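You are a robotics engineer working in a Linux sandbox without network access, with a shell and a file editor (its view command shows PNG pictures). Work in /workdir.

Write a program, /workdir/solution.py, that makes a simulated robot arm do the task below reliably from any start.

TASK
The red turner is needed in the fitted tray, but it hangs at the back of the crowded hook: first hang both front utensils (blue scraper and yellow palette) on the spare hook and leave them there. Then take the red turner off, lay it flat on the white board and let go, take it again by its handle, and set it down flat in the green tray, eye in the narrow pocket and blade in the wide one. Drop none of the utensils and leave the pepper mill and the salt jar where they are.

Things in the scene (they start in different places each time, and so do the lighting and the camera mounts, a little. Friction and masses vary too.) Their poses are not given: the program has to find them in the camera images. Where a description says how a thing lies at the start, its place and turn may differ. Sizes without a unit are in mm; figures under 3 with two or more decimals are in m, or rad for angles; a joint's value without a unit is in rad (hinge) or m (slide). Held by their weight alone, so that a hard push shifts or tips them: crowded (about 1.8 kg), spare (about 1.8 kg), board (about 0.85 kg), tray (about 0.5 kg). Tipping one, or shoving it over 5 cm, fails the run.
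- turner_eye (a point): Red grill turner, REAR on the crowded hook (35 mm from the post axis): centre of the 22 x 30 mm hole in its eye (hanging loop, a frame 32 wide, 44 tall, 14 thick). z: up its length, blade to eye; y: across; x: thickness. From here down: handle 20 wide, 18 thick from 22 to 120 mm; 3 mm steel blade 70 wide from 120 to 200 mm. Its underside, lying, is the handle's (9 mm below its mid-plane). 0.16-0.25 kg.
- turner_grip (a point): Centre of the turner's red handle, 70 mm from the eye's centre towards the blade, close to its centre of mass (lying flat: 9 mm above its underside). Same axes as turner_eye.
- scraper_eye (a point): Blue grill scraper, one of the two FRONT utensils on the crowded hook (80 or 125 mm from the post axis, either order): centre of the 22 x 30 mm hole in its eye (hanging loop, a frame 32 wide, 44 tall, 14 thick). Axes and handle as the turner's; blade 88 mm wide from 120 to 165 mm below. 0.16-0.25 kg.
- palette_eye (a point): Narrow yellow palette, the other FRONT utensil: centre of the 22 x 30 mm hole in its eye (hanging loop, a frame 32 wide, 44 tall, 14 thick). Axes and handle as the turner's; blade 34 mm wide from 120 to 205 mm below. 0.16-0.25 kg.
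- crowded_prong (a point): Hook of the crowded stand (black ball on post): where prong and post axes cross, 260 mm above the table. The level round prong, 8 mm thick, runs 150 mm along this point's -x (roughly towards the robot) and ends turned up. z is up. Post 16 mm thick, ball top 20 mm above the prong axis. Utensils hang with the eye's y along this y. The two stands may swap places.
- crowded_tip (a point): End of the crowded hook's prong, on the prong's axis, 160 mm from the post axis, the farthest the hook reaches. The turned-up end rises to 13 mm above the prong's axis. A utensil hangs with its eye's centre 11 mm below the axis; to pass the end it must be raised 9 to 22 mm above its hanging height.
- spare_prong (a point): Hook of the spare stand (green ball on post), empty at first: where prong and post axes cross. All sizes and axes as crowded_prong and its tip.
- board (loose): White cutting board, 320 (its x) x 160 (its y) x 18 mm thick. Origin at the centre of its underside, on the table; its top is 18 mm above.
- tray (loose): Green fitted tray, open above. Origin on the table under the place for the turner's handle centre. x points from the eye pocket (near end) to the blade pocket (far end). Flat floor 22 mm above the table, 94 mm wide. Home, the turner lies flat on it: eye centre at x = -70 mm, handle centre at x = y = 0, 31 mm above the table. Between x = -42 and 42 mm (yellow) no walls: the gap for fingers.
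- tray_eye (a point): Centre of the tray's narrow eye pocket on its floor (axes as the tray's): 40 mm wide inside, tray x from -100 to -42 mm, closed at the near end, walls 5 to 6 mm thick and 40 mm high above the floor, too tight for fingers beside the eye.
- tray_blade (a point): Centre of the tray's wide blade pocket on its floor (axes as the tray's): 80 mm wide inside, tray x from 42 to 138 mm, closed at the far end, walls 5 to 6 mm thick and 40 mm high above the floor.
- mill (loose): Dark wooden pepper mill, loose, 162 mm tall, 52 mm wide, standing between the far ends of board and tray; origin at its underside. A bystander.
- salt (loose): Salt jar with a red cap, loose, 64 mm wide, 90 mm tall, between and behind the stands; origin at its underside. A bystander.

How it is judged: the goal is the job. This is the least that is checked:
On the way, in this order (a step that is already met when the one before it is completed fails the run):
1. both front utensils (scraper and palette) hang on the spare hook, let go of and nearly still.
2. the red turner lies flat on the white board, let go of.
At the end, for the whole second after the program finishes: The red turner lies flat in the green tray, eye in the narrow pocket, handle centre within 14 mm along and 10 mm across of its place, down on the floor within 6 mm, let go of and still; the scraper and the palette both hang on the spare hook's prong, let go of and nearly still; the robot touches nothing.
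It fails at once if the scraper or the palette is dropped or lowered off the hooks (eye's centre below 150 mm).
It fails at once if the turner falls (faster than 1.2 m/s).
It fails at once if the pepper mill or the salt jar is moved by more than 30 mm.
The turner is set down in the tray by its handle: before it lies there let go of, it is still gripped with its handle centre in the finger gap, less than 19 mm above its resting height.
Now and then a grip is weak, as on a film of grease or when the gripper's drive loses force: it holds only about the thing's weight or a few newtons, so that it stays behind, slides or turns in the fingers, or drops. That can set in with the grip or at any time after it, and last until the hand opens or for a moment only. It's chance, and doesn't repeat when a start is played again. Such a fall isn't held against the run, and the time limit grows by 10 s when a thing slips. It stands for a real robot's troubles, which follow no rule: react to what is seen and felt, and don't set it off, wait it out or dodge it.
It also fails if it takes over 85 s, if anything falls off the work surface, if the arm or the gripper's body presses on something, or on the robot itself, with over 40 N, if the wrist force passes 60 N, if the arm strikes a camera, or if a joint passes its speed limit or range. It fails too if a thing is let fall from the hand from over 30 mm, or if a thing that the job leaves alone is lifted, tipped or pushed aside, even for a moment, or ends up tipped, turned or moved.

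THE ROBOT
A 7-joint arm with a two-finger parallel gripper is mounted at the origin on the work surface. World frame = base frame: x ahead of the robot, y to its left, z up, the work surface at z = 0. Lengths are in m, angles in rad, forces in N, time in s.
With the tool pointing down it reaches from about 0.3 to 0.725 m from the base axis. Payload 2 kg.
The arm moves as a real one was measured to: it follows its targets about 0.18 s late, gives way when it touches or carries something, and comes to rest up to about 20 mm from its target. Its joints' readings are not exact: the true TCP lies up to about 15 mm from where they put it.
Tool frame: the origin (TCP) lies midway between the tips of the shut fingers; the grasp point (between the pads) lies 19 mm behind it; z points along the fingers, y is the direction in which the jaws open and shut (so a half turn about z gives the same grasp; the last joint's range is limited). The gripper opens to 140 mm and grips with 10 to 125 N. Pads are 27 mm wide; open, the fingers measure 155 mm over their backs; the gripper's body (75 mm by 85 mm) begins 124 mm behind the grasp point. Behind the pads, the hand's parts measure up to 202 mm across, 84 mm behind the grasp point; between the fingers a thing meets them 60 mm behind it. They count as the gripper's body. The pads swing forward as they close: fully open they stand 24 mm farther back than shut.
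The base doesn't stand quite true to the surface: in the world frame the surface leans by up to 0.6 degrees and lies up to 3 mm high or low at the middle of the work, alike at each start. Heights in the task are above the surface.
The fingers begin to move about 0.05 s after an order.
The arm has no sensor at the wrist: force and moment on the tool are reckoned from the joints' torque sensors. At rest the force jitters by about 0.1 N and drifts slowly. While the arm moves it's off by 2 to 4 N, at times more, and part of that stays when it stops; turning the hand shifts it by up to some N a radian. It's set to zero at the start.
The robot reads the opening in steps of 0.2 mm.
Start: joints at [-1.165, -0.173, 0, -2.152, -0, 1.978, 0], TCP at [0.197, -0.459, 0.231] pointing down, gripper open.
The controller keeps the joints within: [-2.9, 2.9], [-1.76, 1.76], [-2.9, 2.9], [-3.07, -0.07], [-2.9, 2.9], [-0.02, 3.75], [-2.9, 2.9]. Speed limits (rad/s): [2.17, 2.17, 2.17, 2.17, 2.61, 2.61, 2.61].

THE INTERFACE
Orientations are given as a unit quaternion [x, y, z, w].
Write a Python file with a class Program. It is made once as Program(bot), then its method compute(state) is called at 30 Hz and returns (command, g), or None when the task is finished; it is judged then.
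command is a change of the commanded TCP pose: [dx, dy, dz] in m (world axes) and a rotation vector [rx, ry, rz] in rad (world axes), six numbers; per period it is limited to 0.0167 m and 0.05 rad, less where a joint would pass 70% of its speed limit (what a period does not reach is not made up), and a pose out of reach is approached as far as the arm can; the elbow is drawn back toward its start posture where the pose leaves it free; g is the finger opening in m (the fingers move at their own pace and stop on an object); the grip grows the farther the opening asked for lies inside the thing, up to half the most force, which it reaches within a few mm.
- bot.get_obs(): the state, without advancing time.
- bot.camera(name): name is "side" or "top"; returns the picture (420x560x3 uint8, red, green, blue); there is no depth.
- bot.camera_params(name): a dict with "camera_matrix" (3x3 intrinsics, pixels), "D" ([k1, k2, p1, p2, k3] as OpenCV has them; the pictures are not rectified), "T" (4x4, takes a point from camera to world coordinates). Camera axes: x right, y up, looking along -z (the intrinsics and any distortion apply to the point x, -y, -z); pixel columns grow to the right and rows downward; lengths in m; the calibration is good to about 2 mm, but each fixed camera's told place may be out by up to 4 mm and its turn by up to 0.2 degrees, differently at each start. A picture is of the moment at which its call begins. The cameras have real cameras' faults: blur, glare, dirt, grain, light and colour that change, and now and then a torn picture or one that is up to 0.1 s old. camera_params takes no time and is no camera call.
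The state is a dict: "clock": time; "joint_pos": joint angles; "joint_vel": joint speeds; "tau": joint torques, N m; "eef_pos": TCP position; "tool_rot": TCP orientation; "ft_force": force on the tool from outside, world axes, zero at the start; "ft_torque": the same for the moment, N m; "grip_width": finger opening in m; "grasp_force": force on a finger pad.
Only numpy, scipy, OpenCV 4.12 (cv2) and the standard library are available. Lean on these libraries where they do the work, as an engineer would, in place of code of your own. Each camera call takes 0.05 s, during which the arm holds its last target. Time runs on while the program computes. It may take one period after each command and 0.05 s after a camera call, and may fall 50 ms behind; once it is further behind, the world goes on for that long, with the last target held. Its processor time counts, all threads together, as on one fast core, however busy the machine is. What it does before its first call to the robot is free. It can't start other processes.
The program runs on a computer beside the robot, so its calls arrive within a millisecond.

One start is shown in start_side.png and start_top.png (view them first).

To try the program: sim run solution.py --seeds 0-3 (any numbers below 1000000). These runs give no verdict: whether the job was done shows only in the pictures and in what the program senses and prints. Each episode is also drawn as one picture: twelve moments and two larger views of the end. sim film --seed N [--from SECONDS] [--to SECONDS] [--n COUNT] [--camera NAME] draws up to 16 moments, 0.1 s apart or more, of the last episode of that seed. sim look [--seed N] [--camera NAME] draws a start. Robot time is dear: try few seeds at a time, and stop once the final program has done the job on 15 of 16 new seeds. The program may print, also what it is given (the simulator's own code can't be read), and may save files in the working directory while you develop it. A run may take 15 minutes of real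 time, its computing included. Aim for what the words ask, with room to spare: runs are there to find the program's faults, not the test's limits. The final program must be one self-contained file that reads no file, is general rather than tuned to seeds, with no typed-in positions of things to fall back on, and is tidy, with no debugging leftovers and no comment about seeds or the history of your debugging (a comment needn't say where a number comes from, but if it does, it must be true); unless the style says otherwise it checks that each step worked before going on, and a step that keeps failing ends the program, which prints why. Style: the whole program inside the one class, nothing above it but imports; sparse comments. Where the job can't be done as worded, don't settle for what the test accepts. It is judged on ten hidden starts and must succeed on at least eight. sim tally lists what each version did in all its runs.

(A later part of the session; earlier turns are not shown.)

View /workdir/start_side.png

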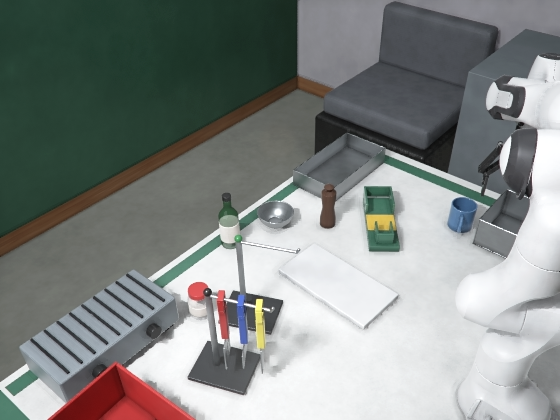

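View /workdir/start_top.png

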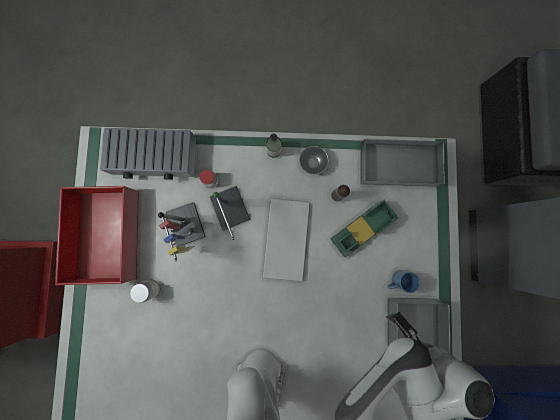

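```bash
cd /workdir; cat -n solution.py | sed -n 1,400p
```

```bash
cd /workdir; cat -n solution.py | sed -n '401,$p'
```

View /workdir/pics/film_37_17.png

```text
     1	import itertools
     2	from types import SimpleNamespace
     3	
     4	import cv2
     5	import numpy as np
     6	from scipy.spatial.transform import Rotation
     7	
     8	
     9	class Program:
    10	    """Clears the crowded hook and takes the red turner by way of the board to the tray.
    11	
    12	    Everything is located by fitting outlines of simple solids to both cameras' pictures. The fingers and the
    13	    held utensil are fitted the same way before each tight move, which cancels the arm's and the cameras' errors.
    14	    The task is written as generators that yield once per control period.
    15	    """
    16	
    17	    class Failed(Exception):
    18	        pass
    19	
    20	    DT, LAG, CELL = 1 / 30, 0.22, 0.004
    21	    HANG_Z, PASS_Z, CLEAR_X = 0.249, 0.2655, -0.205
    22	    BOARD_Z, TRAY_Z, HALF_HANDLE = 0.018, 0.022, 0.009
    23	    BLADES = {"red": (70, 200), "blue": (88, 165), "yellow": (34, 205)}
    24	    LEAN = np.radians(30)
    25	    WIDE, SAG = 0.06, 0.007
    26	    LINKS = ((0, 0.333, 0), (0, 0, -1), (0, 0.316, 1), (0.0825, 0, 1), (-0.0825, 0.384, -1), (0, 0, 1), (0.088, 0, 1))
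    27	    JOINT_SPEED = np.array([2.17] * 4 + [2.61] * 3)
    28	    JOINT_LEAD = np.array([0, 0.045, 0.035, 0.033, 0.01, 0.005, 0.015])
    29	    JOINT_FRICTION = np.array([0.002, 0.008, 0, 0.008, 0.01, 0.007, 0.019])
    30	
    31	    def __init__(self, bot):
    32	        cv2.setNumThreads(1)
    33	        self.bot, self.state = bot, bot.get_obs()
    34	        xs, ys = 0.2 + self.CELL * np.arange(161), self.CELL * np.arange(-160, 161)
    35	        self.grid = np.stack(np.meshgrid(xs, ys, [0.0], indexing="ij"), -1)[:, :, 0]
    36	        self.cams = []
    37	        for name in ("side", "top"):
    38	            told = bot.camera_params(name)
    39	            cam = self.body(np.array(told["T"], float))
    40	            cam.name, cam.K, cam.D = name, np.array(told["camera_matrix"], float), np.array(told["D"], float)
    41	            cam.table = self.project(cam, self.grid[10:120:5, 60:260:5])[None]
    42	            self.cams.append(cam)
    43	        self.target = self.sent = self.reading()
    44	        self.trail = [(self.state["clock"], self.target)]
    45	        self.bias, self.miss, self.offset = np.zeros(6), np.zeros(6), np.zeros(6)
    46	        self.offsets = {}
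    47	        self.opening, self.held, self.grasp, self.gripped = self.WIDE, None, None, 0.0
    48	        self.squeeze, self.laid = 0.0, False
    49	        self.hand = self.body(self.target)
    50	        self.task = self.run()
    51	
    52	    def compute(self, state):
    53	        self.state = state
    54	        try:
    55	            if self.held and state["grip_width"] < self.gripped - 0.006:
    56	                self.let_go()
    57	                self.task.throw(self.Failed("the utensil has left the fingers"))
    58	            else:
    59	                next(self.task)
    60	        except StopIteration:
    61	            return None
    62	        except self.Failed as why:
    63	            print("Giving up:", why)
    64	            return None
    65	        return self.servo(), self.opening
    66	
    67	    def require(self, condition, why):
    68	        if not condition:
    69	            raise self.Failed(why)
    70	
    71	    # ---- shapes and frames
    72	
    73	    @staticmethod
    74	    def pose(xyz=(0, 0, 0), axes="z", angles=0.0):
    75	        T = np.eye(4)
    76	        T[:3, :3] = Rotation.from_euler(axes, angles).as_matrix()
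    77	        T[:3, 3] = xyz
    78	        return T
    79	
    80	    @staticmethod
    81	    def twist(x):
    82	        T = np.eye(4)
    83	        T[:3, :3] = cv2.Rodrigues(np.asarray(x[3:], float))[0]
    84	        T[:3, 3] = x[:3]
    85	        return T
    86	
    87	    @staticmethod
    88	    def apply(T, points):
    89	        return np.asarray(points) @ T[:3, :3].T + T[:3, 3]
    90	
    91	    @staticmethod
    92	    def heading(v):
    93	        return np.arctan2(v[1], v[0])
    94	
    95	    @staticmethod
    96	    def box(xs, ys, zs, colour, edges=True):
    97	        """A convex part, in mm. One without edges only hides others."""
    98	        return np.array(list(itertools.product(xs, ys, zs))) / 1000, colour, edges
    99	
   100	    @staticmethod
   101	    def lathe(profile, colour, edges=True):
   102	        turn = np.linspace(0, 2 * np.pi, 16, endpoint=False)
   103	        points = [(r * np.cos(a), r * np.sin(a), z) for r, z in profile for a in turn]
   104	        return np.array(points) / 1000, colour, edges
   105	
   106	    @staticmethod
   107	    def body(T, parts=(), parent=None):
   108	        return SimpleNamespace(T=T, parts=list(parts), parent=parent)
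   109	
   110	    def world(self, body):
   111	        return body.T if body.parent is None else self.world(body.parent) @ body.T
   112	
   113	    def stand_parts(self, ball):
   114	        arc = [(10 * np.cos(a), 270 + 10 * np.sin(a)) for a in np.linspace(-1.3, 1.3, 7)]
   115	        return [self.box((-95, 55), (-60, 60), (0, 11), "dark"),
   116	                self.lathe([(8, 12), (8, 262)], "dark"),
   117	                self.lathe(arc, ball),
   118	                self.box((-160, 0), (-4, 4), (256, 264), "steel", False)]
   119	
   120	    def utensil_parts(self, colour):
   121	        width, length = self.BLADES[colour]
   122	        rounded = [self.box((-x, x), (-y, y), (-120, -22), colour)[0] for x, y in ((9, 7.5), (6.5, 10))]
   123	        return [*[self.box((-7, 7), (11 * s, 16 * s), (-22, 22), colour) for s in (-1, 1)],
   124	                *[self.box((-7, 7), (-16, 16), (15 * s, 22 * s), colour) for s in (-1, 1)],
   125	                (np.vstack(rounded), colour, True),
   126	                self.box((-1.5, 1.5), (-width / 2, width / 2), (-length, -120), "steel", False)]
   127	
   128	    def tray_parts(self):
   129	        return [self.box((-117, -42), (-47, 47), (0, 22), "green"),
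   130	                self.box((42, 136), (-47, 47), (0, 22), "green"),
   131	                self.box((-42, 42), (-47, 47), (21, 22), "yellow"),
   132	                self.box((-42, 42), (-47, 47), (0, 22), "green", False),
   133	                self.box((-106, -100), (-25, 25), (22, 62), "green"),
   134	                self.box((138, 144), (-45, 45), (22, 62), "green"),
   135	                *[self.box((-100, -42), (20 * s, 25 * s), (22, 62), "green") for s in (-1, 1)],
   136	                *[self.box((42, 138), (40 * s, 45 * s), (22, 62), "green") for s in (-1, 1)]]
   137	
   138	    def hand_parts(self, edges=True):
   139	        opening = self.state["grip_width"]
   140	        y, z = 500 * opening, -1000 * self.pad_setback(opening)
   141	        parts = [self.lathe([(45, -143), (45, -240)], "dark", False),
   142	                 self.lathe([(70, -240), (70, -430)], "dark", False)]
   143	        for s in (-1, 1):
   144	            parts += [self.box((-13.5, 13.5), (s * y, s * (y + 7.5)), (z - 34, z), "dark", edges),
   145	                      self.box((-14, 14), (s * y, s * (y + 16)), (z - 70, z - 30), "dark", False),
   146	                      self.box((-19, 19), (s * 5, s * (y + 45)), (-150, z - 55), "dark", False)]
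   147	        return parts
   148	
   149	    @staticmethod
   150	    def pad_setback(opening):
   151	        return 0.1 * (1 - np.sqrt(1 - (5 * opening - 0.049) ** 2))
   152	
   153	    # ---- pictures
   154	
   155	    def project(self, cam, points, slopes=False):
   156	        to_cv = np.diag([1.0, -1, -1]) @ cam.T[:3, :3].T
   157	        local = (np.reshape(points, (-1, 3)) - cam.T[:3, 3]) @ to_cv.T
   158	        uv, jac = cv2.projectPoints(local, np.zeros(3), np.zeros(3), cam.K, cam.D)
   159	        uv = uv.reshape(-1, 2)
   160	        return (uv, jac[:, 3:6].reshape(-1, 2, 3) @ to_cv) if slopes else uv
   161	
   162	    @staticmethod
   163	    def sample(image, uv):
   164	        return cv2.remap(image, uv.astype(np.float32), None, cv2.INTER_LINEAR, borderMode=cv2.BORDER_REPLICATE)
   165	
   166	    @staticmethod
   167	    def tint(rgb, colour):
   168	        r, g, b = rgb[..., 0], rgb[..., 1], rgb[..., 2]
   169	        if colour == "red":
   170	            return r - np.maximum(g, b)
   171	        if colour == "blue":
   172	            return 1.6 * (b - np.maximum(r, g))
   173	        if colour == "yellow":
   174	            return np.minimum(r, g) - b
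   175	        if colour == "green":
   176	            return 2 * (g - np.maximum(r, b)) + 0.2 * (1 - (r + g + b) / 3)
   177	        if colour == "green or yellow":
   178	            return np.clip(np.maximum(2 * (g - np.maximum(r, b)), np.minimum(r, g) - b), 0, 0.2)
   179	        return 1 - np.maximum(np.maximum(r, g), b)
   180	
   181	    def snap(self, count=1):
   182	        for cam in self.cams:
   183	            shots = [self.bot.camera(cam.name) for _ in range(count)]
   184	            if count == 3:
   185	                a, b, c = shots
   186	                shots = [np.maximum(np.minimum(a, b), np.minimum(np.maximum(a, b), c))]
   187	            image = shots[0].astype(np.float32)
   188	            white = np.percentile(self.sample(image, cam.table).reshape(-1, 3), 65, axis=0)
   189	            cam.image = image / np.maximum(white, 1).astype(np.float32)
   190	
   191	    def plan_view(self, cam, z):
   192	        """The picture as a map of the level plane at height z."""
   193	        nx, ny = self.grid.shape[:2]
   194	        knots = self.grid[::8, ::8] + [0, 0, z]
   195	        uv = self.project(cam, knots).reshape(*knots.shape[:2], 2).astype(np.float32)
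   196	        cells = np.dstack(np.meshgrid(np.arange(ny) / 8, np.arange(nx) / 8))
   197	        return self.sample(cam.image, self.sample(uv, cells))
   198	
   199	    def find_rectangles(self, size, z, colour, count=1):
   200	        """The best level rectangles of this size within reach, x pointing away from the robot."""
   201	        views = [self.plan_view(cam, z) for cam in self.cams]
   202	        faint = colour == "white"
   203	        cap, slopes = 0.012 if faint else 0.05, []
   204	        for view in views:
   205	            tint = cv2.GaussianBlur(self.tint(view, colour), (0, 0), 0.8 if faint else 1.6)
   206	            usable = cv2.dilate(tint, np.ones((7, 7))) < 0.55 if faint else True
   207	            slopes.append([cv2.Sobel(tint, -1, dx, 1 - dx, scale=1 / 8) * usable for dx in (0, 1)])
   208	        radius = np.linalg.norm(self.grid, axis=2)
   209	        allowed = (radius > 0.25) & (radius < 0.76)
   210	        if faint:
   211	            for other in (self.crowded, self.spare, self.tray):
   212	                allowed &= np.linalg.norm(self.grid - other.T[:3, 3], axis=2) > 0.15
   213	            allowed &= cv2.blur(np.minimum(*[self.tint(v, colour) for v in views]), (25, 25)) < 0.3
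   214	        best, best_yaw = np.zeros(radius.shape), np.zeros(radius.shape)
   215	        pad, (nx, ny) = 48, radius.shape
   216	        for yaw in np.radians(np.arange(-90, 90, 3)):
   217	            axes = np.array([[np.cos(yaw), np.sin(yaw)], [-np.sin(yaw), np.cos(yaw)]], np.float32)
   218	            sides = []
   219	            for k in (0, 1):
   220	                across = [np.pad(np.clip(axes[k, 0] * gx + axes[k, 1] * gy, -cap, cap), pad) for gx, gy in slopes]
   221	                for s in (-1, 1):
   222	                    along = np.linspace(-0.45, 0.45, 12) * size[1 - k]
   223	                    spots = np.rint((s * size[k] / 2 * axes[k] + np.outer(along, axes[1 - k])) / self.CELL)
   224	                    edges = [sum(a[i:i + nx, j:j + ny] for i, j in spots.astype(int) + pad) for a in across]
   225	                    edge = sum(np.abs(e) if faint else np.maximum(-s * e, 0) for e in edges)
   226	                    sides.append(np.sqrt(edge / (24 * cap)))
   227	            score = sum(sides) / 4 * allowed
   228	            best_yaw[score > best] = yaw
   229	            best = np.maximum(best, score)
   230	        found = []
   231	        for _ in range(count):
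   232	            at = np.unravel_index(best.argmax(), best.shape)
   233	            centre, yaw = self.grid[at], best_yaw[at]
   234	            self.require(best[at] > 0.35, f"no {colour} rectangle of the expected size in sight")
   235	            found.append(self.pose(centre, "z", yaw + np.pi * (np.cos(yaw - self.heading(centre)) < 0)))
   236	            best[np.linalg.norm(self.grid - centre, axis=2) < 0.12] = 0
   237	        return found
   238	
   239	    def outline(self, cam, bodies, others=()):
   240	        """Points on the visible outlines of the bodies' parts, with their outward normals in the picture."""
   241	        hulls, rows = [], []
   242	        for n, body in enumerate([*bodies, *others]):
   243	            T = self.world(body)
   244	            for corners, colour, edges in body.parts:
   245	                points = self.apply(T, corners)
   246	                uv = self.project(cam, points)
   247	                ring = cv2.convexHull(uv.astype(np.float32), returnPoints=False).ravel()
   248	                step = uv[np.roll(ring, -1)] - uv[ring]
   249	                length = np.linalg.norm(step, axis=1) + 1e-9
   250	                normal = np.c_[step[:, 1], -step[:, 0]] / length[:, None]
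   251	                hulls.append((normal, np.sum(normal * uv[ring], 1), colour,
   252	                              np.linalg.norm(points.mean(0) - cam.T[:3, 3])))
   253	                if edges and n < len(bodies):
   254	                    ends = np.cumsum(length)
   255	                    along = np.arange(0.5, ends[-1], 1.5)
   256	                    k = np.searchsorted(ends, along)
   257	                    share = (1 - (ends[k] - along) / length[k])[:, None]
   258	                    spots = points[ring][k] * (1 - share) + points[np.roll(ring, -1)][k] * share
   259	                    rows.append(np.c_[spots, normal[k], np.tile([n, len(hulls) - 1], (len(k), 1))])
   260	        rows = np.vstack(rows)
   261	        points, normal, part = rows[:, :3], rows[:, 3:5], rows[:, 6].astype(int)
   262	        uv, slope = self.project(cam, points, True)
   263	        colour, depth = np.array([h[2] for h in hulls])[part], np.array([h[3] for h in hulls])[part]
   264	        keep = np.all((uv > 4) & (uv < np.array(cam.image.shape[1::-1]) - 5), axis=1)
   265	        for k, (normals, offsets, its_colour, its_depth) in enumerate(hulls):
   266	            covered = ((uv + normal) @ normals.T - offsets).max(1) < 0.6
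   267	            keep &= ~(covered & (part != k) & ((colour == its_colour) | (its_depth < depth)))
   268	        return SimpleNamespace(points=points[keep], normal=normal[keep], uv=uv[keep], slope=slope[keep],
   269	                               colour=colour[keep], owner=rows[keep, 5].astype(int))
   270	
   271	    def match(self, cam, line, reach):
   272	        """How far, in pixels along its normal, each outline point lies from its edge, and how clear that edge is."""
   273	        steps = np.arange(-reach - 2.5, reach + 2.51, 0.5)
   274	        rgb = self.sample(cam.image, line.uv[:, None] + steps[:, None] * line.normal[:, None])
   275	        tint, rows = np.zeros(rgb.shape[:2]), np.arange(len(rgb))[:, None]
   276	        for colour in set(line.colour):
   277	            tint[line.colour == colour] = self.tint(rgb[line.colour == colour], colour)
   278	        at = np.arange(5, len(steps) - 5)
   279	        drop = tint[:, at - 2] - tint[:, at + 2]
   280	        peak = at[(drop * np.exp(-0.5 * (steps[at] / reach) ** 2)).argmax(1)][:, None]
   281	        clear = np.clip((tint[rows, peak - 3] - tint[rows, peak + 3])[:, 0] / 0.12 - 0.25, 0, 1)
   282	        # Colour is smeared, so against the light table the brightness places the edge.
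   283	        level = np.where(rgb[rows, peak + 3].min(2) > 0.65, -rgb.min(2), tint)
   284	        window = peak + np.arange(-3, 4)
   285	        fall = np.maximum(level[rows, window - 1] - level[rows, window + 1], 0) ** 3 + 1e-12
   286	        return np.sum(fall * steps[window], 1) / fall.sum(1), clear
   287	
   288	    def fit(self, free, others=(), reaches=(4, 3, 2, 2)):
   289	        """Moves bodies and cameras onto the edges in the pictures. free: (body, spread in mm and degrees of
   290	        its own axes). Returns per body and camera the share of its outline that was found."""
   291	        bodies = [b for b, _ in free]
   292	        spread = np.concatenate([s * np.repeat([0.001, np.pi / 180], 3) for _, s in free])
   293	        starts, x = [b.T for b in bodies], np.zeros(len(spread) + 2 * len(bodies))
   294	        for reach in reaches:
   295	            rows, gaps, clear, owners = [], [], [], []
   296	            for c, cam in enumerate(self.cams):
   297	                line = self.outline(cam, bodies, others)
   298	                if not len(line.uv):
   299	                    continue
   300	                gap, weight = self.match(cam, line, reach)
   301	                pull = np.einsum("ni,nij->nj", line.normal, line.slope)
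   302	                blocks = []
   303	                for body in bodies:
   304	                    T = self.world(body)
   305	                    sign = np.array([b is body or b.parent is body for b in bodies])[line.owner] - 1.0 * (body is cam)
   306	                    blocks += [sign[:, None] * v @ T[:3, :3] for v in (pull, np.cross(line.points - T[:3, 3], pull))]
   307	                # Glare and blur shrink a thing's outline all round; that is fitted too.
   308	                shrink = 0.4 * np.eye(2 * len(bodies))[2 * line.owner + c]
   309	                rows.append(np.c_[np.hstack(blocks) * spread, shrink])
   310	                gaps.append(gap)
   311	                clear.append(weight)
   312	                owners.append(2 * line.owner + c)
   313	            if not rows:
   314	                return np.zeros((len(bodies), 2))
   315	            A, gap, clear, owner = np.vstack(rows), *map(np.concatenate, (gaps, clear, owners))
   316	            gap, left = gap + A @ x, gap
   317	            for scale in np.geomspace(reach, 0.3 * reach, 5):
   318	                weight = 4 * clear / (1 + (left / scale) ** 2)
   319	                x = np.linalg.solve(A.T * weight @ A + np.eye(len(x)), A.T * weight @ gap)
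   320	                left = gap - A @ x
   321	            for body, start, move in zip(bodies, starts, (x[:len(spread)] * spread).reshape(-1, 6)):
   322	                body.T = start @ self.twist(move)
   323	        found = np.bincount(owner, clear * (np.abs(left) < 1), 2 * len(bodies))
   324	        return (found / (np.bincount(owner, minlength=2 * len(bodies)) + 3)).reshape(-1, 2)
   325	
   326	    def search(self, body, moves, others=(), pivot=(0, 0, 0)):
   327	        """Gives the body the one of these moves (twists in its own axes) that shows it best, small ones preferred."""
   328	        T, score = self.world(body), -0.01 * np.linalg.norm(moves / (np.abs(moves).max(0) + 1e-9), axis=1)
   329	        carried = [b for b in others if b.parent is body]
   330	        others = [b for b in others if b.parent is not body]
   331	        turns = Rotation.from_rotvec(moves[:, 3:]).as_matrix() - np.eye(3)
   332	        moves = np.c_[moves[:, :3] - turns @ pivot, moves[:, 3:]]
   333	        motion = np.concatenate([turns, moves[:, :3, None]], 2).reshape(-1, 12).astype(np.float32)
   334	        for cam in self.cams:
   335	            line = self.outline(cam, [body, *carried], others)
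   336	            for colour in set(line.colour):
   337	                use = np.flatnonzero(line.colour == colour)
   338	                use = use[::1 + len(use) // 50]
   339	                local = np.c_[self.apply(np.linalg.inv(T), line.points[use]), np.ones(len(use))]
   340	                basis = np.einsum("nui,nj->ijnu", line.slope[use] @ T[:3, :3], local).reshape(12, -1)
   341	                uv = (motion @ basis.astype(np.float32)).reshape(len(moves), -1, 2) + line.uv[use].astype(np.float32)
   342	                tint, out = self.tint(cam.image, colour), line.normal[use].astype(np.float32)
   343	                contrast = self.sample(tint, uv - out) - self.sample(tint, uv + 1.5 * out)
   344	                score += np.clip(contrast, -0.1, 0.25).mean(1) * min(1, len(use) / 15)
   345	        body.T = body.T @ self.twist(moves[score.argmax()])
   346	
   347	    @staticmethod
   348	    def moves(*limits_and_steps):
   349	        """All twists on a grid; per axis (limit, step) in mm or degrees, or None."""
   350	        axes = [np.arange(-a[0], a[0] + 1e-6, a[1]) if a else [0.0] for a in limits_and_steps]
   351	        return np.stack(np.meshgrid(*axes), -1).reshape(-1, 6) * np.repeat([0.001, np.pi / 180], 3)
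   352	
   353	    # ---- looking
   354	
   355	    def survey(self):
   356	        self.snap(3)
   357	        stands = [self.body(T @ self.pose((0.02, 0, 0)), self.stand_parts("dark"))
   358	                  for T in self.find_rectangles((0.15, 0.12), 0.01, "dark", 2)]
   359	        T, = self.find_rectangles((0.26, 0.094), self.TRAY_Z, "green or yellow")
   360	        self.tray = self.body(T @ self.pose((-0.013, 0, 0)), self.tray_parts())
   361	        free = [(b, (20, 20, 0, 0, 0, 5)) for b in (*stands, self.tray)]
   362	        free += [(cam, (6, 6, 6, 0.25, 0.25, 0.25)) for cam in self.cams]
   363	        self.fit(free, reaches=(6, 4))
   364	
   365	        def shown(stand, distance, colour):
   366	            spots = self.apply(stand.T, [(-distance, 0, z) for z in np.linspace(0.15, 0.265, 12)])
   367	            return sum(self.tint(self.sample(c.image, self.project(c, spots)[None]), colour).mean() for c in self.cams)
   368	
   369	        def filled(layout):
   370	            stand, order = layout
   371	            return sum(shown(stand, d, c) for d, c in zip(places, order))
   372	
   373	        places = (0.125, 0.08, 0.035)
   374	        orders = (("blue", "yellow", "red"), ("yellow", "blue", "red"))
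   375	        self.crowded, self.order = max(itertools.product(stands, orders), key=filled)
   376	        self.spare = stands[stands[0] is self.crowded]
   377	        self.spare.parts = self.stand_parts("green")
   378	        self.utensils = {c: self.body(self.pose((-d, 0, self.HANG_Z)), self.utensil_parts(c), self.crowded)
   379	                         for c, d in zip(self.order, places)}
   380	        for colour, utensil in self.utensils.items():
   381	            utensil.colour = colour
   382	        seen = self.fit(free + [(u, (2, 2, 0.2, 1, 1, 3)) for u in self.utensils.values()])
   383	        self.require(seen[:3].mean(1).min() > 0.35, "the stands and the tray were not all recognised")
   384	        self.board, = self.find_rectangles((0.32, 0.16), self.BOARD_Z, "white")
   385	
   386	    def scenery(self, *without):
   387	        things = (self.crowded, self.spare, self.tray, self.hand, *self.utensils.values())
   388	        return [b for b in things if not any(b is w for w in without)]
   389	
   390	    def true_pose(self):
   391	        return self.shifted(self.reading(), self.offset)
   392	
   393	    def attach(self, body, parent):
   394	        T = self.world(body)
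   395	        body.parent, body.T = parent, T if parent is None else np.linalg.inv(self.world(parent)) @ T
   396	
   397	    def look(self, thing, reach=(0, 0), depth=3, end_on=False):
   398	        """Measures where the fingers really are, and the utensil in or near them. reach: how far to search for
   399	        the fingers, across and along them; depth: how unsure their height is (mm). Seen end on over the tray,
   400	        the dark fingers don't stand out, and the held utensil is taken to sit as it did."""
```

```text
   401	        self.hand.parts = self.hand_parts(not end_on)
   402	        reading, start, held = self.reading(), thing.T, thing is self.held
   403	        if held:
   404	            spread = (0.1,) * 6 if end_on else (1.5, 0.1, 1.5, 0.1, 2, 0.1)
   405	        else:
   406	            spread = (2, 2, 0.2, 1, 1, 2) if thing.parent else (0.2, 3, 3, 3, 0.2, 0.2)
   407	        across, along = (reach[0], 3), (reach[1], 3)
   408	        for attempt in range(3):
   409	            self.snap(1 if attempt == 0 else 3)
   410	            self.hand.T, thing.T = self.shifted(reading, self.offset * [1, 1, 1, 0, 0, 0]), start
   411	            if any(reach):
   412	                self.search(self.hand, self.moves(across, across, along, None, None, None), self.scenery(self.hand))
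   413	            if held and attempt:
   414	                self.search_in_hand(24, 84)
   415	            if held and not end_on:
   416	                self.search_in_hand(12, 12)
   417	            if not thing.parent:
   418	                self.search(thing, self.moves(None, (12, 3), (12, 3), (9, 3), None, None), self.scenery(thing), (0, 0, -0.07))
   419	            free = [(self.hand, (3, 3, depth, 0.4, 0.4, 0.4)), (thing, spread)]
   420	            seen = self.fit(free, self.scenery(self.hand, thing), (3, 2, 2))
   421	            if (seen[1, 0] > 0.5 or attempt and seen[1].max() > 0.45) and (held or seen[0].max() > 0.45):
   422	                self.offset = self.difference(self.hand.T, reading)
   423	                return
   424	        thing.T = start
   425	        raise self.Failed("the fingers or the utensil could not be made out")
   426	
   427	    def search_in_hand(self, slide, turn):
   428	        step = 2 + slide // 24
   429	        moves = self.moves((slide / 2, step), None, (slide, step), None, (turn, 2 + turn // 40), None)
   430	        self.search(self.held, moves, self.scenery(self.held), np.linalg.inv(self.held.T)[:3, 3])
   431	
   432	    def slip(self):
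   433	        """How far the held utensil was last seen to have slid and turned since it was gripped."""
   434	        change = self.difference(np.linalg.inv(self.held.T), self.grasp)
   435	        return np.linalg.norm(change[:3]), np.linalg.norm(change[3:])
   436	
   437	    def firmly_held(self):
   438	        slide, turn = self.slip()
   439	        return slide < 0.005 and turn < 0.1 and self.state["grasp_force"] > 0.85 * self.squeeze
   440	
   441	    def find_on_hook(self, utensil, stand):
   442	        """Looks for the utensil along the prong and says whether it hangs there."""
   443	        trial = self.body(self.pose((-0.088, 0, self.HANG_Z)), utensil.parts, stand)
   444	        self.hand.T, self.hand.parts = self.true_pose(), self.hand_parts()
   445	        others = self.scenery(utensil)
   446	        self.search(trial, self.moves((70, 2), None, None, None, (12, 3), None), others)
   447	        if self.fit([(trial, (3, 2, 0.5, 2, 3, 3))], others, (3, 2)).max() < 0.45:
   448	            return False
   449	        utensil.T, utensil.parent = trial.T, stand
   450	        return True
   451	
   452	    def find_lying(self, utensil):
   453	        T, = self.find_rectangles((0.142, 0.024), 0.025, utensil.colour)
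   454	        self.hand.T, self.hand.parts = self.true_pose(), self.hand_parts()
   455	        others, trials = self.scenery(utensil), []
   456	        for heading in self.heading(T[:3, 0]) + np.array([0, np.pi]):
   457	            trial = self.body(self.lying(self.raised(T, 0.03)[:3, 3], heading) @ self.pose((0, 0, 0.049)), utensil.parts)
   458	            self.search(trial, self.moves((48, 4), (30, 3), (30, 3), None, None, None), others)
   459	            self.search(trial, self.moves((8, 4), (6, 3), (6, 3), (9, 3), (24, 4), None), others, (0, 0, -0.049))
   460	            seen = self.fit([(trial, (10, 10, 10, 5, 5, 3))], others).mean()
   461	            spots = self.apply(trial.T, [(0, 0, -0.098), (0, 0, 0)])
   462	            top = self.cams[1]
   463	            handle, hole = self.tint(self.sample(top.image, self.project(top, spots)[None]), utensil.colour)[0]
   464	            trials.append((seen + handle - hole, seen, trial.T))
   465	        _, seen, T = max(trials, key=lambda t: t[0])
   466	        self.require(seen > 0.35, f"the {utensil.colour} utensil is nowhere to be seen")
   467	        utensil.T, utensil.parent = T, None
   468	
   469	    # ---- moving
   470	
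   471	    def reading(self):
   472	        T = self.pose(self.state["eef_pos"])
   473	        T[:3, :3] = Rotation.from_quat(self.state["tool_rot"]).as_matrix()
   474	        return T
   475	
   476	    @staticmethod
   477	    def difference(A, B):
   478	        return np.r_[A[:3, 3] - B[:3, 3], Rotation.from_matrix(A[:3, :3] @ B[:3, :3].T).as_rotvec()]
   479	
   480	    def shifted(self, T, by):
   481	        S = self.twist(by)
   482	        S[:3, :3], S[:3, 3] = S[:3, :3] @ T[:3, :3], S[:3, 3] + T[:3, 3]
   483	        return S
   484	
   485	    def jacobian(self):
   486	        T, columns = np.eye(4), []
   487	        for (a, d, quarter), q in zip(self.LINKS, self.state["joint_pos"]):
   488	            T = T @ self.twist([a, 0, 0, quarter * np.pi / 2, 0, 0]) @ self.twist([0, 0, d, 0, 0, q])
   489	            columns.append(np.r_[np.cross(T[:3, 2], self.state["eef_pos"] - T[:3, 3]), T[:3, 2]])
   490	        return np.array(columns).T
   491	
   492	    def servo(self):
   493	        """Outer PID loop on the pose due by now, with the joints' friction and uneven lags fed forward."""
   494	        now = self.state["clock"]
   495	        velocity = self.difference(self.target, self.trail[-1][1]) / self.DT
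   496	        self.trail.append((now, self.target))
   497	        while self.trail[1][0] <= now - self.LAG:
   498	            self.trail.pop(0)
   499	        (t0, older), (t1, newer) = self.trail[:2]
   500	        due = self.shifted(older, self.difference(newer, older) * np.clip((now - self.LAG - t0) / (t1 - t0 + 1e-9), 0, 1))
   501	        miss, cap = self.difference(due, self.reading()), np.repeat([1.0, 4.0], 3)
   502	        rate, self.miss = np.clip(miss - self.miss, -0.002 * cap, 0.002 * cap) / self.DT, miss
   503	        self.bias += 1.5 * self.DT * np.clip(miss, -0.006 * cap, 0.006 * cap)
   504	        J = self.jacobian()
   505	        inverse = np.linalg.pinv(J, 0.01)
   506	        ahead = self.JOINT_LEAD * (inverse @ velocity)
   507	        ahead += self.JOINT_FRICTION * np.tanh(inverse @ (velocity + 2.5 * miss) / 0.04)
   508	        push = self.bias + 0.8 * np.clip(miss, -0.012 * cap, 0.012 * cap) + 0.07 * rate + J @ ahead
   509	        push[2] += self.SAG * (self.held is not None)
   510	        step = self.difference(self.shifted(self.target, push), self.sent)
   511	        step /= max(1, np.linalg.norm(step[:3]) / 0.0165, np.linalg.norm(step[3:]) / 0.049,
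   512	                    np.max(np.abs(inverse @ step) / (0.62 * self.JOINT_SPEED * self.DT)))
   513	        self.sent = self.shifted(self.sent, step)
   514	        return step
   515	
   516	    def coordinates(self, T):
   517	        """Position, heading, pitch and roll of a tool pose; the heading wraps where the last joint can't go."""
   518	        heading, pitch, roll = Rotation.from_matrix(T[:3, :3] * [1, -1, -1]).as_euler("ZYX")
   519	        low = self.heading(T[:3, 3]) - np.pi
   520	        return np.r_[T[:3, 3], low + (heading - low) % (2 * np.pi), pitch, roll]
   521	
   522	    def tool(self, xyz, heading, pitch=0.0, roll=0.0):
   523	        return self.pose(xyz, "ZYX", (heading, pitch, roll + np.pi))
   524	
   525	    def move(self, *poses, speed=0.3, until=None):
   526	        """Glides through true tool poses, rounding the corners. Returns whether `until` stopped it."""
   527	        knots = np.array([self.coordinates(T) for T in (self.target, *(self.shifted(T, -self.offset) for T in poses))])
   528	        legs = np.diff(knots, axis=0)
   529	        length, turn = np.linalg.norm(legs[:, :3], axis=1), np.linalg.norm(legs[:, 3:] * [1, 1.6, 1.6], axis=1)
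   530	        ends = np.r_[0, np.cumsum(np.maximum(length / speed, turn / 1.3) + 1e-3)]
   531	        times = np.arange(0, ends[-1] + self.DT, self.DT)
   532	        window = np.hanning(int(np.clip(4 + 12 * np.sqrt(ends[-1] * np.min(speed) / 0.1), 6, 18)))[1:-1]
   533	        path = np.array([np.interp(times, ends, k) for k in knots.T])
   534	        rates = [np.convolve(np.diff(p), window / window.sum()) for p in path]
   535	        for x in knots[0] + np.cumsum(rates, axis=1).T:
   536	            self.target = self.tool(x[:3], *x[3:])
   537	            yield
   538	            if until and until():
   539	                return True
   540	        return False
   541	
   542	    def wait(self, seconds):
   543	        for _ in range(round(seconds / self.DT)):
   544	            yield
   545	
   546	    def settle(self, within, timeout=1.0):
   547	        calm, last = 0, self.state["eef_pos"]
   548	        for _ in range(round(timeout / self.DT)):
   549	            yield
   550	            miss = self.difference(self.target, self.reading())
   551	            still = np.linalg.norm(self.state["eef_pos"] - last) < 0.0003
   552	            calm = (calm + 1) * (still and np.linalg.norm(miss[:3]) < within and np.linalg.norm(miss[3:]) < 8 * within)
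   553	            last = self.state["eef_pos"]
   554	            if calm >= 3:
   555	                return
   556	
   557	    def go(self, *poses, speed=0.3, within=0.002):
   558	        yield from self.move(*poses, speed=speed)
   559	        yield from self.settle(within)
   560	
   561	    def carrying(self, T):
   562	        """The tool pose that puts the held utensil at T."""
   563	        return T @ np.linalg.inv(self.held.T)
   564	
   565	    @staticmethod
   566	    def raised(T, height):
   567	        T = T.copy()
   568	        T[2, 3] += height
   569	        return T
   570	
   571	    def halt(self):
   572	        self.target, self.miss = self.reading(), np.zeros(6)
   573	        self.trail = [(self.state["clock"], self.target)]
   574	
   575	    def touch_down(self, pose, margin=0.006, force=4.5, speed=0.06):
   576	        """Lowers the tool towards pose until it bears on something. Returns how far above pose that was, or None."""
   577	        forces = []
   578	
   579	        def touched():
   580	            forces.append(self.state["ft_force"][2])
   581	            return len(forces) > 5 and np.mean(forces[-2:]) - np.percentile(forces[-30:], 35) > force
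   582	
   583	        path = self.raised(pose, margin), self.raised(pose, -margin - 0.014)
   584	        if not (yield from self.move(*path, speed=(speed, 0.022), until=touched)):
   585	            return None
   586	        self.halt()
   587	        return self.true_pose()[2, 3] - pose[2, 3]
   588	
   589	    def grip(self, utensil, width):
   590	        self.opening = 0.0
   591	        for _ in range(30):
   592	            before = self.state["grip_width"]
   593	            yield
   594	            if before < width + 0.01 and abs(self.state["grip_width"] - before) < 0.0001:
   595	                break
   596	        yield from self.wait(0.1)
   597	        self.gripped, self.squeeze = self.state["grip_width"], max(self.squeeze, self.state["grasp_force"])
   598	        self.require(abs(self.gripped - width) < 0.004, "the fingers did not close on the utensil")
   599	        self.hand.T = self.true_pose()
   600	        self.attach(utensil, self.hand)
   601	        # The pads centre the utensil and square it up.
   602	        axis = utensil.T[:3, 1]
   603	        square = Rotation.align_vectors([0, np.sign(axis[1]), 0], axis)[0]
   604	        utensil.T[:3, :3], utensil.T[1, 3] = square.as_matrix() @ utensil.T[:3, :3], 0
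   605	        self.held, self.grasp = utensil, np.linalg.inv(utensil.T)
   606	
   607	    def let_go(self, onto=None, opening=WIDE):
   608	        self.hand.T = self.true_pose()
   609	        self.attach(self.held, onto)
   610	        self.held, self.opening = None, opening
   611	
   612	    def release(self, onto=None, opening=WIDE):
   613	        self.let_go(onto, opening)
   614	        yield from self.wait(0.3)
   615	
   616	    def line_up(self, pose, thing, within, reach=(0, 0), **view):
   617	        """Looks and corrects until the tool is at pose(), which may depend on what was seen."""
   618	        for _ in range(4):
   619	            self.look(thing, reach, **view)
   620	            miss, reach = self.difference(pose(), self.hand.T), (0, 0)
   621	            if np.linalg.norm(miss[:3]) < within and np.linalg.norm(miss[3:]) < 0.04:
   622	                return
   623	            yield from self.go(pose(), speed=0.08, within=within / 2)
   624	        raise self.Failed("the hand would not line up")
   625	
   626	    # ---- the hooks
   627	
   628	    def on_hook(self, stand, x, z=HANG_Z):
   629	        return stand.T @ self.pose((x, 0, z))
   630	
   631	    def eye_grasp(self, shallow):
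   632	        """Tool pose in the utensil's frame. A shallow grasp lets the utensil lie flat while it is held."""
   633	        return self.tool((0.0 if shallow else 0.006, 0, -0.017), 0, -self.LEAN)
   634	
   635	    def before(self, stand):
   636	        return self.on_hook(stand, self.CLEAR_X) @ self.eye_grasp(False)
   637	
   638	    def at_hook(self, stand):
   639	        x, y, z = self.apply(np.linalg.inv(stand.T), self.true_pose()[:3, 3])
   640	        return -0.23 < x < 0 and abs(y) < 0.03 and z > 0.2
   641	
   642	    def lower_onto(self, stand, x):
   643	        height = yield from self.touch_down(self.carrying(self.on_hook(stand, x)), 0.005, 3.5)
   644	        self.require(height is not None and abs(height) < 0.008, "the hook does not bear the utensil")
   645	        yield from self.release(stand)
   646	
   647	    def unhook(self, utensil):
   648	        stand = utensil.parent
   649	
   650	        def at_eye():
   651	            return self.on_hook(stand, utensil.T[0, 3]) @ self.eye_grasp(utensil.colour == "red")
   652	
   653	        def at(x):
   654	            return self.carrying(self.on_hook(stand, x, self.PASS_Z))
   655	
   656	        if "crowded" not in self.offsets:
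   657	            yield from self.go(self.before(stand), within=0.006)
   658	            self.look(utensil, (24, 24))
   659	        self.offset = self.offsets.get("crowded", self.offset)
   660	        yield from self.go(self.before(stand), at_eye(), speed=(0.3, 0.15))
   661	        for _ in range(3):
   662	            yield from self.line_up(at_eye, utensil, 0.003)
   663	            self.offsets["crowded"], x = self.offset, utensil.T[0, 3]
   664	            yield from self.grip(utensil, 0.032)
   665	            yield from self.go(at(x), at(-0.13), speed=(0.06, 0.12), within=0.003)
   666	            self.look(utensil)
   667	            if self.firmly_held():
   668	                yield from self.move(at(-0.137), at(self.CLEAR_X), speed=(0.04, 0.09))
   669	                return
   670	            yield from self.lower_onto(stand, self.apply(np.linalg.inv(stand.T), self.world(utensil)[:3, 3])[0])
   671	            yield from self.go(at_eye(), speed=0.08)
   672	        raise self.Failed("the utensil keeps slipping")
   673	
   674	    def hang(self, utensil, x):
   675	        stand = self.spare
   676	
   677	        def at(x):
   678	            return self.carrying(self.on_hook(stand, x, self.PASS_Z))
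   679	
   680	        self.offset = self.offsets.get("spare", self.offset)
   681	        yield from self.go(at(self.CLEAR_X), at(-0.195), within=0.003)
   682	        yield from self.line_up(lambda: at(-0.195), utensil, 0.004, (0, 0) if "spare" in self.offsets else (9, 9))
   683	        self.offsets["spare"] = self.offset
   684	        yield from self.move(at(-0.185), at(-0.14), at(x), speed=(0.04, 0.08, 0.12))
   685	        yield from self.lower_onto(stand, x)
   686	        yield from self.move(self.before(stand), speed=0.2)
   687	        self.snap()
   688	        self.require(self.find_on_hook(utensil, stand), "the utensil is not seen on the spare hook")
   689	
   690	    # ---- the board and the tray
   691	
   692	    def lying(self, xyz, heading, tilt=0.0):
   693	        """Pose of a utensil with its eye at xyz and its blade towards heading, tilted blade down."""
   694	        return self.pose(xyz, "ZY", (heading + np.pi, np.pi / 2 - tilt))
   695	
   696	    def board_place(self, tilt=0.0):
   697	        """Aslant on the board, where the arm can bring a flat-lying hand. Tilted, it pivots on its blade's end."""
   698	        heading = self.heading(self.board[:3, 0])
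   699	        heading += np.clip(np.radians(27) - heading, np.radians(18), np.radians(32))
   700	        along = np.array([np.cos(heading), np.sin(heading), 0])
   701	        end = self.apply(self.board, (0, -0.008 - 0.025 * tilt, self.BOARD_Z + self.HALF_HANDLE)) + 0.11 * along
   702	        return self.lying(end + 0.2 * (np.sin(tilt) * np.array([0, 0, 1]) - np.cos(tilt) * along), heading, tilt)
   703	
   704	    def tray_place(self):
   705	        return self.tray.T @ self.lying((-0.07, 0, self.TRAY_Z + self.HALF_HANDLE), 0)
   706	
   707	    def on_board(self, utensil):
   708	        ends = self.apply(np.linalg.inv(self.board) @ utensil.T, [(0, 0, 0), (0, 0, -0.12)])
   709	        return np.all(np.abs(ends - [0, 0, self.BOARD_Z + self.HALF_HANDLE]) < [0.15, 0.07, 0.006])
   710	
   711	    def swing(self):
   712	        """Tool poses that turn a utensil, held by its eye, from upright to flat with its blade low over the board."""
   713	        over = self.tool(self.apply(self.board, (-0.09, -0.01, 0.27)), np.radians(-30), -self.LEAN / 2)
   714	        return [over] + [self.raised(self.board_place(np.radians(tilt)) @ self.grasp, height)
   715	                         for tilt, height in ((55, 0.045), (30, 0.035), (1, 0.025))]
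   716	
   717	    def put_on_board(self, utensil, **view):
   718	        """Sets the held utensil down from just above its place. If it has turned, the board turns it back."""
   719	        self.look(utensil, **view)
   720	        place = self.board_place(np.radians(1))
   721	        pose, turned = self.carrying(place), self.slip()[1] > 0.1
   722	        if turned:
   723	            pose[:3, :3] = (place @ self.grasp)[:3, :3]
   724	        height = yield from self.touch_down(pose, force=12 if turned else 4.5)
   725	        self.require(height is not None and abs(height) < 0.012, "the utensil did not come down on the board")
   726	        yield from self.release()
   727	        utensil.T = self.lying((*utensil.T[:2, 3], place[2, 3] - 0.0035), self.heading(-utensil.T[:3, 2]))
   728	
   729	    def lay_down(self, utensil):
   730	        yield from self.go(*self.swing(), within=0.004)
   731	        yield from self.put_on_board(utensil, reach=(12, 12))
   732	
   733	    def raise_by_eye(self, utensil):
   734	        """Takes a utensil from its place on the board by the eye and brings it upright."""
   735	        def at_eye(height):
   736	            return self.raised(utensil.T @ self.eye_grasp(True), height)
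   737	
   738	        yield from self.go(self.raised(self.true_pose(), 0.06), at_eye(0.08), at_eye(0.03), within=0.004)
   739	        self.look(utensil, (12, 12))
   740	        height = yield from self.touch_down(at_eye(0.003))
   741	        self.require(height is not None and abs(height) < 0.01, "the fingers did not reach down beside the eye")
   742	        self.offset[2] -= height
   743	        yield from self.go(at_eye(0.005), speed=0.05)
   744	        yield from self.grip(utensil, 0.032)
   745	        yield from self.move(*self.swing()[::-1])
   746	        yield from self.move(self.carrying(self.on_hook(self.near, self.CLEAR_X, self.PASS_Z)))
   747	
   748	    def handle_grasp(self, utensil, lean, flip, height):
   749	        """Tool pose with the open fingertips this high above the utensil's underside."""
   750	        along = -utensil.T[:3, 2]
   751	        spot = self.apply(utensil.T, (0, 0, -0.07))
   752	        spot[2] += height - self.HALF_HANDLE + 0.0135 * abs(np.sin(lean)) - self.pad_setback(self.WIDE) * np.cos(lean)
   753	        return self.tool(spot, self.heading(along), lean - np.arcsin(along[2])) @ self.pose(angles=np.pi * flip)
   754	
   755	    def clearance(self, pose):
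   756	        """Room between the hand's axis and the hooks with what hangs on them."""
   757	        hook = [(x, 0, 0.26) for x in np.linspace(-0.16, 0, 9)] + [(0, 0, z) for z in np.linspace(0, 0.28, 9)]
   758	        spots = [self.apply(stand.T, hook) for stand in (self.crowded, self.spare)]
   759	        spots += [self.apply(self.world(u), list(itertools.product([0], (-0.03, 0.03), np.linspace(-0.2, 0, 6))))
   760	                  for u in self.utensils.values() if u.parent and u is not self.held]
   761	        local = self.apply(np.linalg.inv(pose), np.vstack(spots))
   762	        return np.min(np.linalg.norm(local[:, :2], axis=1) - np.interp(-local[:, 2], (0, 0.1, 0.25), (0.035, 0.06, 0.06)))
   763	
   764	    def take_by_handle(self, utensil):
   765	        along, spot = -utensil.T[:3, 2], self.apply(utensil.T, (0, 0, -0.07))
   766	        flip = np.cos(self.heading(along) - self.heading(spot)) < -0.7
   767	        lean = max(np.radians([0, -15, 15, -30, 30]),
   768	                   key=lambda a: min(0.03, self.clearance(self.handle_grasp(utensil, a, flip, 0))))
   769	
   770	        def at(height):
   771	            return self.handle_grasp(utensil, lean, flip, height)
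   772	
   773	        self.require(self.clearance(at(0)) > 0, "the utensil lies too close to the hooks")
   774	        here, path = self.true_pose(), [at(0.02) @ self.pose((0, 0, -0.05)), at(0.02)]
   775	        if here[2, 3] > 0.2:
   776	            path.insert(0, self.pulled_in(path[0], 0.4, 0.15))
   777	        yield from self.go(self.raised(here, 0.06 * (here[2, 3] < 0.2)), *path, within=0.005)
   778	        height = yield from self.touch_down(at(0), 0.008)
   779	        if height is not None:
   780	            self.require(abs(height) < 0.014, "the fingers did not reach down beside the handle")
   781	            self.offset[2] -= height
   782	        yield from self.go(at(0.006), speed=0.05)
   783	        yield from self.line_up(lambda: at(0.006), utensil, 0.006, (12, 0), depth=3 if height is None else 0.5)
   784	        yield from self.grip(utensil, 0.02)
   785	        return lean == 0 and not flip
   786	
   787	    def pulled_in(self, T, radius, height):
   788	        T = T.copy()
   789	        T[:2, 3] *= min(1, radius / np.linalg.norm(T[:2, 3]))
   790	        T[2, 3] = height
   791	        return T
   792	
   793	    def carry_to_board(self, utensil):
   794	        """Brings a utensil held by its handle to its place on the board, by way of the free ground near the robot."""
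   795	        here, above = self.true_pose(), self.raised(self.board_place() @ self.grasp, 0.025)
   796	        way, path = self.difference(above, here), []
   797	        if np.linalg.norm(way[:2]) > 0.05 or np.linalg.norm(way[3:]) > 0.3:
   798	            lifted = self.raised(here, 0.025 if self.clearance(here) < 0.1 else max(0, 0.11 - here[2, 3]))
   799	            path = [lifted, self.pulled_in(lifted, 0.4, lifted[2, 3]), self.pulled_in(lifted, 0.4, 0.11),
   800	                    self.pulled_in(above, 0.4, 0.11), self.raised(above, 0.02)]
   801	        yield from self.go(*path, above, within=0.004)
   802	        yield from self.put_on_board(utensil, reach=(12, 0), depth=0.5)
   803	
   804	    def set_in_tray(self, turner):
   805	        def at(height):
   806	            return self.raised(self.carrying(self.tray_place()), height)
   807	
   808	        here = self.true_pose()
   809	        path = [self.raised(here, 0.06)]
   810	        if np.linalg.norm(here[:2, 3] - self.tray.T[:2, 3]) > 0.1:
   811	            yield from self.go(self.raised(here, 0.025), speed=0.1, within=0.004)
   812	            self.look(turner, depth=0.5)
   813	            self.require(self.firmly_held(), "the turner is slipping in the fingers")
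   814	            # Pulled in, the blade passes short of the pepper mill.
   815	            radial = self.tool(here[:3, 3], self.heading(here[:3, 3]))
   816	            path = [self.pulled_in(radial, 0.48, 0.11), self.pulled_in(at(0), 0.5, 0.11)]
   817	        yield from self.go(*path, at(0.075), at(0.058), within=0.003)
   818	        for _ in range(2):
   819	            self.look(turner, (12, 0), 0.3, end_on=True)
   820	            seat = turner.T
   821	            self.search_in_hand(0, 84)
   822	            self.require(self.slip()[1] < 0.22, "the turner has turned in the fingers")
   823	            turner.T = seat
   824	            yield from self.go(at(0.052), speed=0.03, within=0.0015)
   825	            self.look(turner, depth=0.3, end_on=True)
   826	            if np.linalg.norm(self.difference(at(0.052), self.hand.T)[:2]) > 0.002:
   827	                yield from self.go(at(0.05), speed=0.03, within=0.0015)
   828	            height = yield from self.touch_down(at(0), 0.008, speed=0.032)
   829	            if height is not None and height < 0.012:
   830	                yield from self.release(opening=0.045)
   831	                return
   832	            yield from self.go(at(0.058), speed=0.1)
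   833	        raise self.Failed("the turner does not go down into the tray")
   834	
   835	    # ---- the job
   836	
   837	    def stand_back(self):
   838	        here = self.true_pose()
   839	        lifted = self.raised(here, 0.1 * (here[2, 3] < 0.15))
   840	        yield from self.go(lifted, self.tool((0.3, -0.18, 0.3), np.radians(-30)), within=0.01)
   841	        self.snap(3)
   842	
   843	    def recover(self, utensil):
   844	        """Gets the hand clear and empty after a failed step, and finds out where the utensil is."""
   845	        self.halt()
   846	        stand = next((s for s in (self.crowded, self.spare) if self.at_hook(s)), None)
   847	        if self.held:
   848	            if abs(self.grasp[2, 3]) > 0.045:
   849	                yield from self.carry_to_board(utensil)
   850	                return
   851	            if stand:
   852	                x = self.apply(np.linalg.inv(stand.T) @ self.true_pose(), utensil.T[:3, 3])[0]
   853	                yield from self.move(*[self.carrying(self.on_hook(stand, x, self.PASS_Z)) for x in (x, self.CLEAR_X)], speed=0.06)
   854	            return
   855	        self.opening = self.WIDE
   856	        yield from self.wait(0.3)
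   857	        if stand:
   858	            yield from self.go(self.before(stand), speed=0.15, within=0.005)
   859	            self.snap(3)
   860	            if self.find_on_hook(utensil, stand):
   861	                return
   862	        yield from self.stand_back()
   863	        if not any(self.find_on_hook(utensil, s) for s in (self.crowded, self.spare)):
   864	            self.find_lying(utensil)
   865	
   866	    def persist(self, utensil, step, *args):
   867	        for attempt in range(5):
   868	            try:
   869	                if attempt:
   870	                    yield from self.recover(utensil)
   871	                return (yield from step(utensil, *args))
   872	            except self.Failed as why:
   873	                print(f"{utensil.colour} utensil: {why}")
   874	        raise self.Failed(f"the {utensil.colour} utensil could not be put in its place")
   875	
   876	    def rehang(self, utensil, x):
   877	        if utensil.parent is None:
   878	            yield from self.take_by_handle(utensil)
   879	            yield from self.carry_to_board(utensil)
   880	            yield from self.raise_by_eye(utensil)
   881	        elif utensil.parent is self.crowded:
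   882	            yield from self.unhook(utensil)
   883	        if self.held:
   884	            yield from self.hang(utensil, x)
   885	
   886	    def stow(self, turner):
   887	        if turner.parent is self.crowded:
   888	            yield from self.unhook(turner)
   889	        if self.held:
   890	            yield from self.lay_down(turner)
   891	        while True:
   892	            self.laid = self.laid or self.on_board(turner)
   893	            square = yield from self.take_by_handle(turner)
   894	            if self.laid and square:
   895	                break
   896	            yield from self.carry_to_board(turner)
   897	        yield from self.set_in_tray(turner)
   898	        yield from self.go(self.raised(self.true_pose(), 0.08), self.pulled_in(self.true_pose(), 0.55, 0.16), within=0.01)
   899	        self.snap(3)
   900	        self.hand.T, self.hand.parts = self.true_pose(), self.hand_parts()
   901	        turner.T = self.tray_place()
   902	        seen = self.fit([(turner, (0.5, 5, 5, 2, 0.5, 0.5))], self.scenery(turner))
   903	        along, across, _ = self.apply(np.linalg.inv(self.tray.T) @ turner.T, (0, 0, -0.07))
   904	        self.require(seen.max() > 0.4 and abs(along) < 0.01 and abs(across) < 0.007, "the turner is not seen in its place")
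   905	
   906	    def run(self):
   907	        self.survey()
   908	        self.near = min(self.crowded, self.spare, key=lambda s: np.linalg.norm(s.T[:3, 3] - self.board[:3, 3]))
   909	        yield from self.move(self.before(self.crowded) @ self.pose((0, 0.02, -0.03)), speed=0.42)
   910	        for colour, x in zip(self.order, (-0.07, -0.118)):
   911	            yield from self.persist(self.utensils[colour], self.rehang, x)
   912	        yield from self.persist(self.utensils["red"], self.stow)
```

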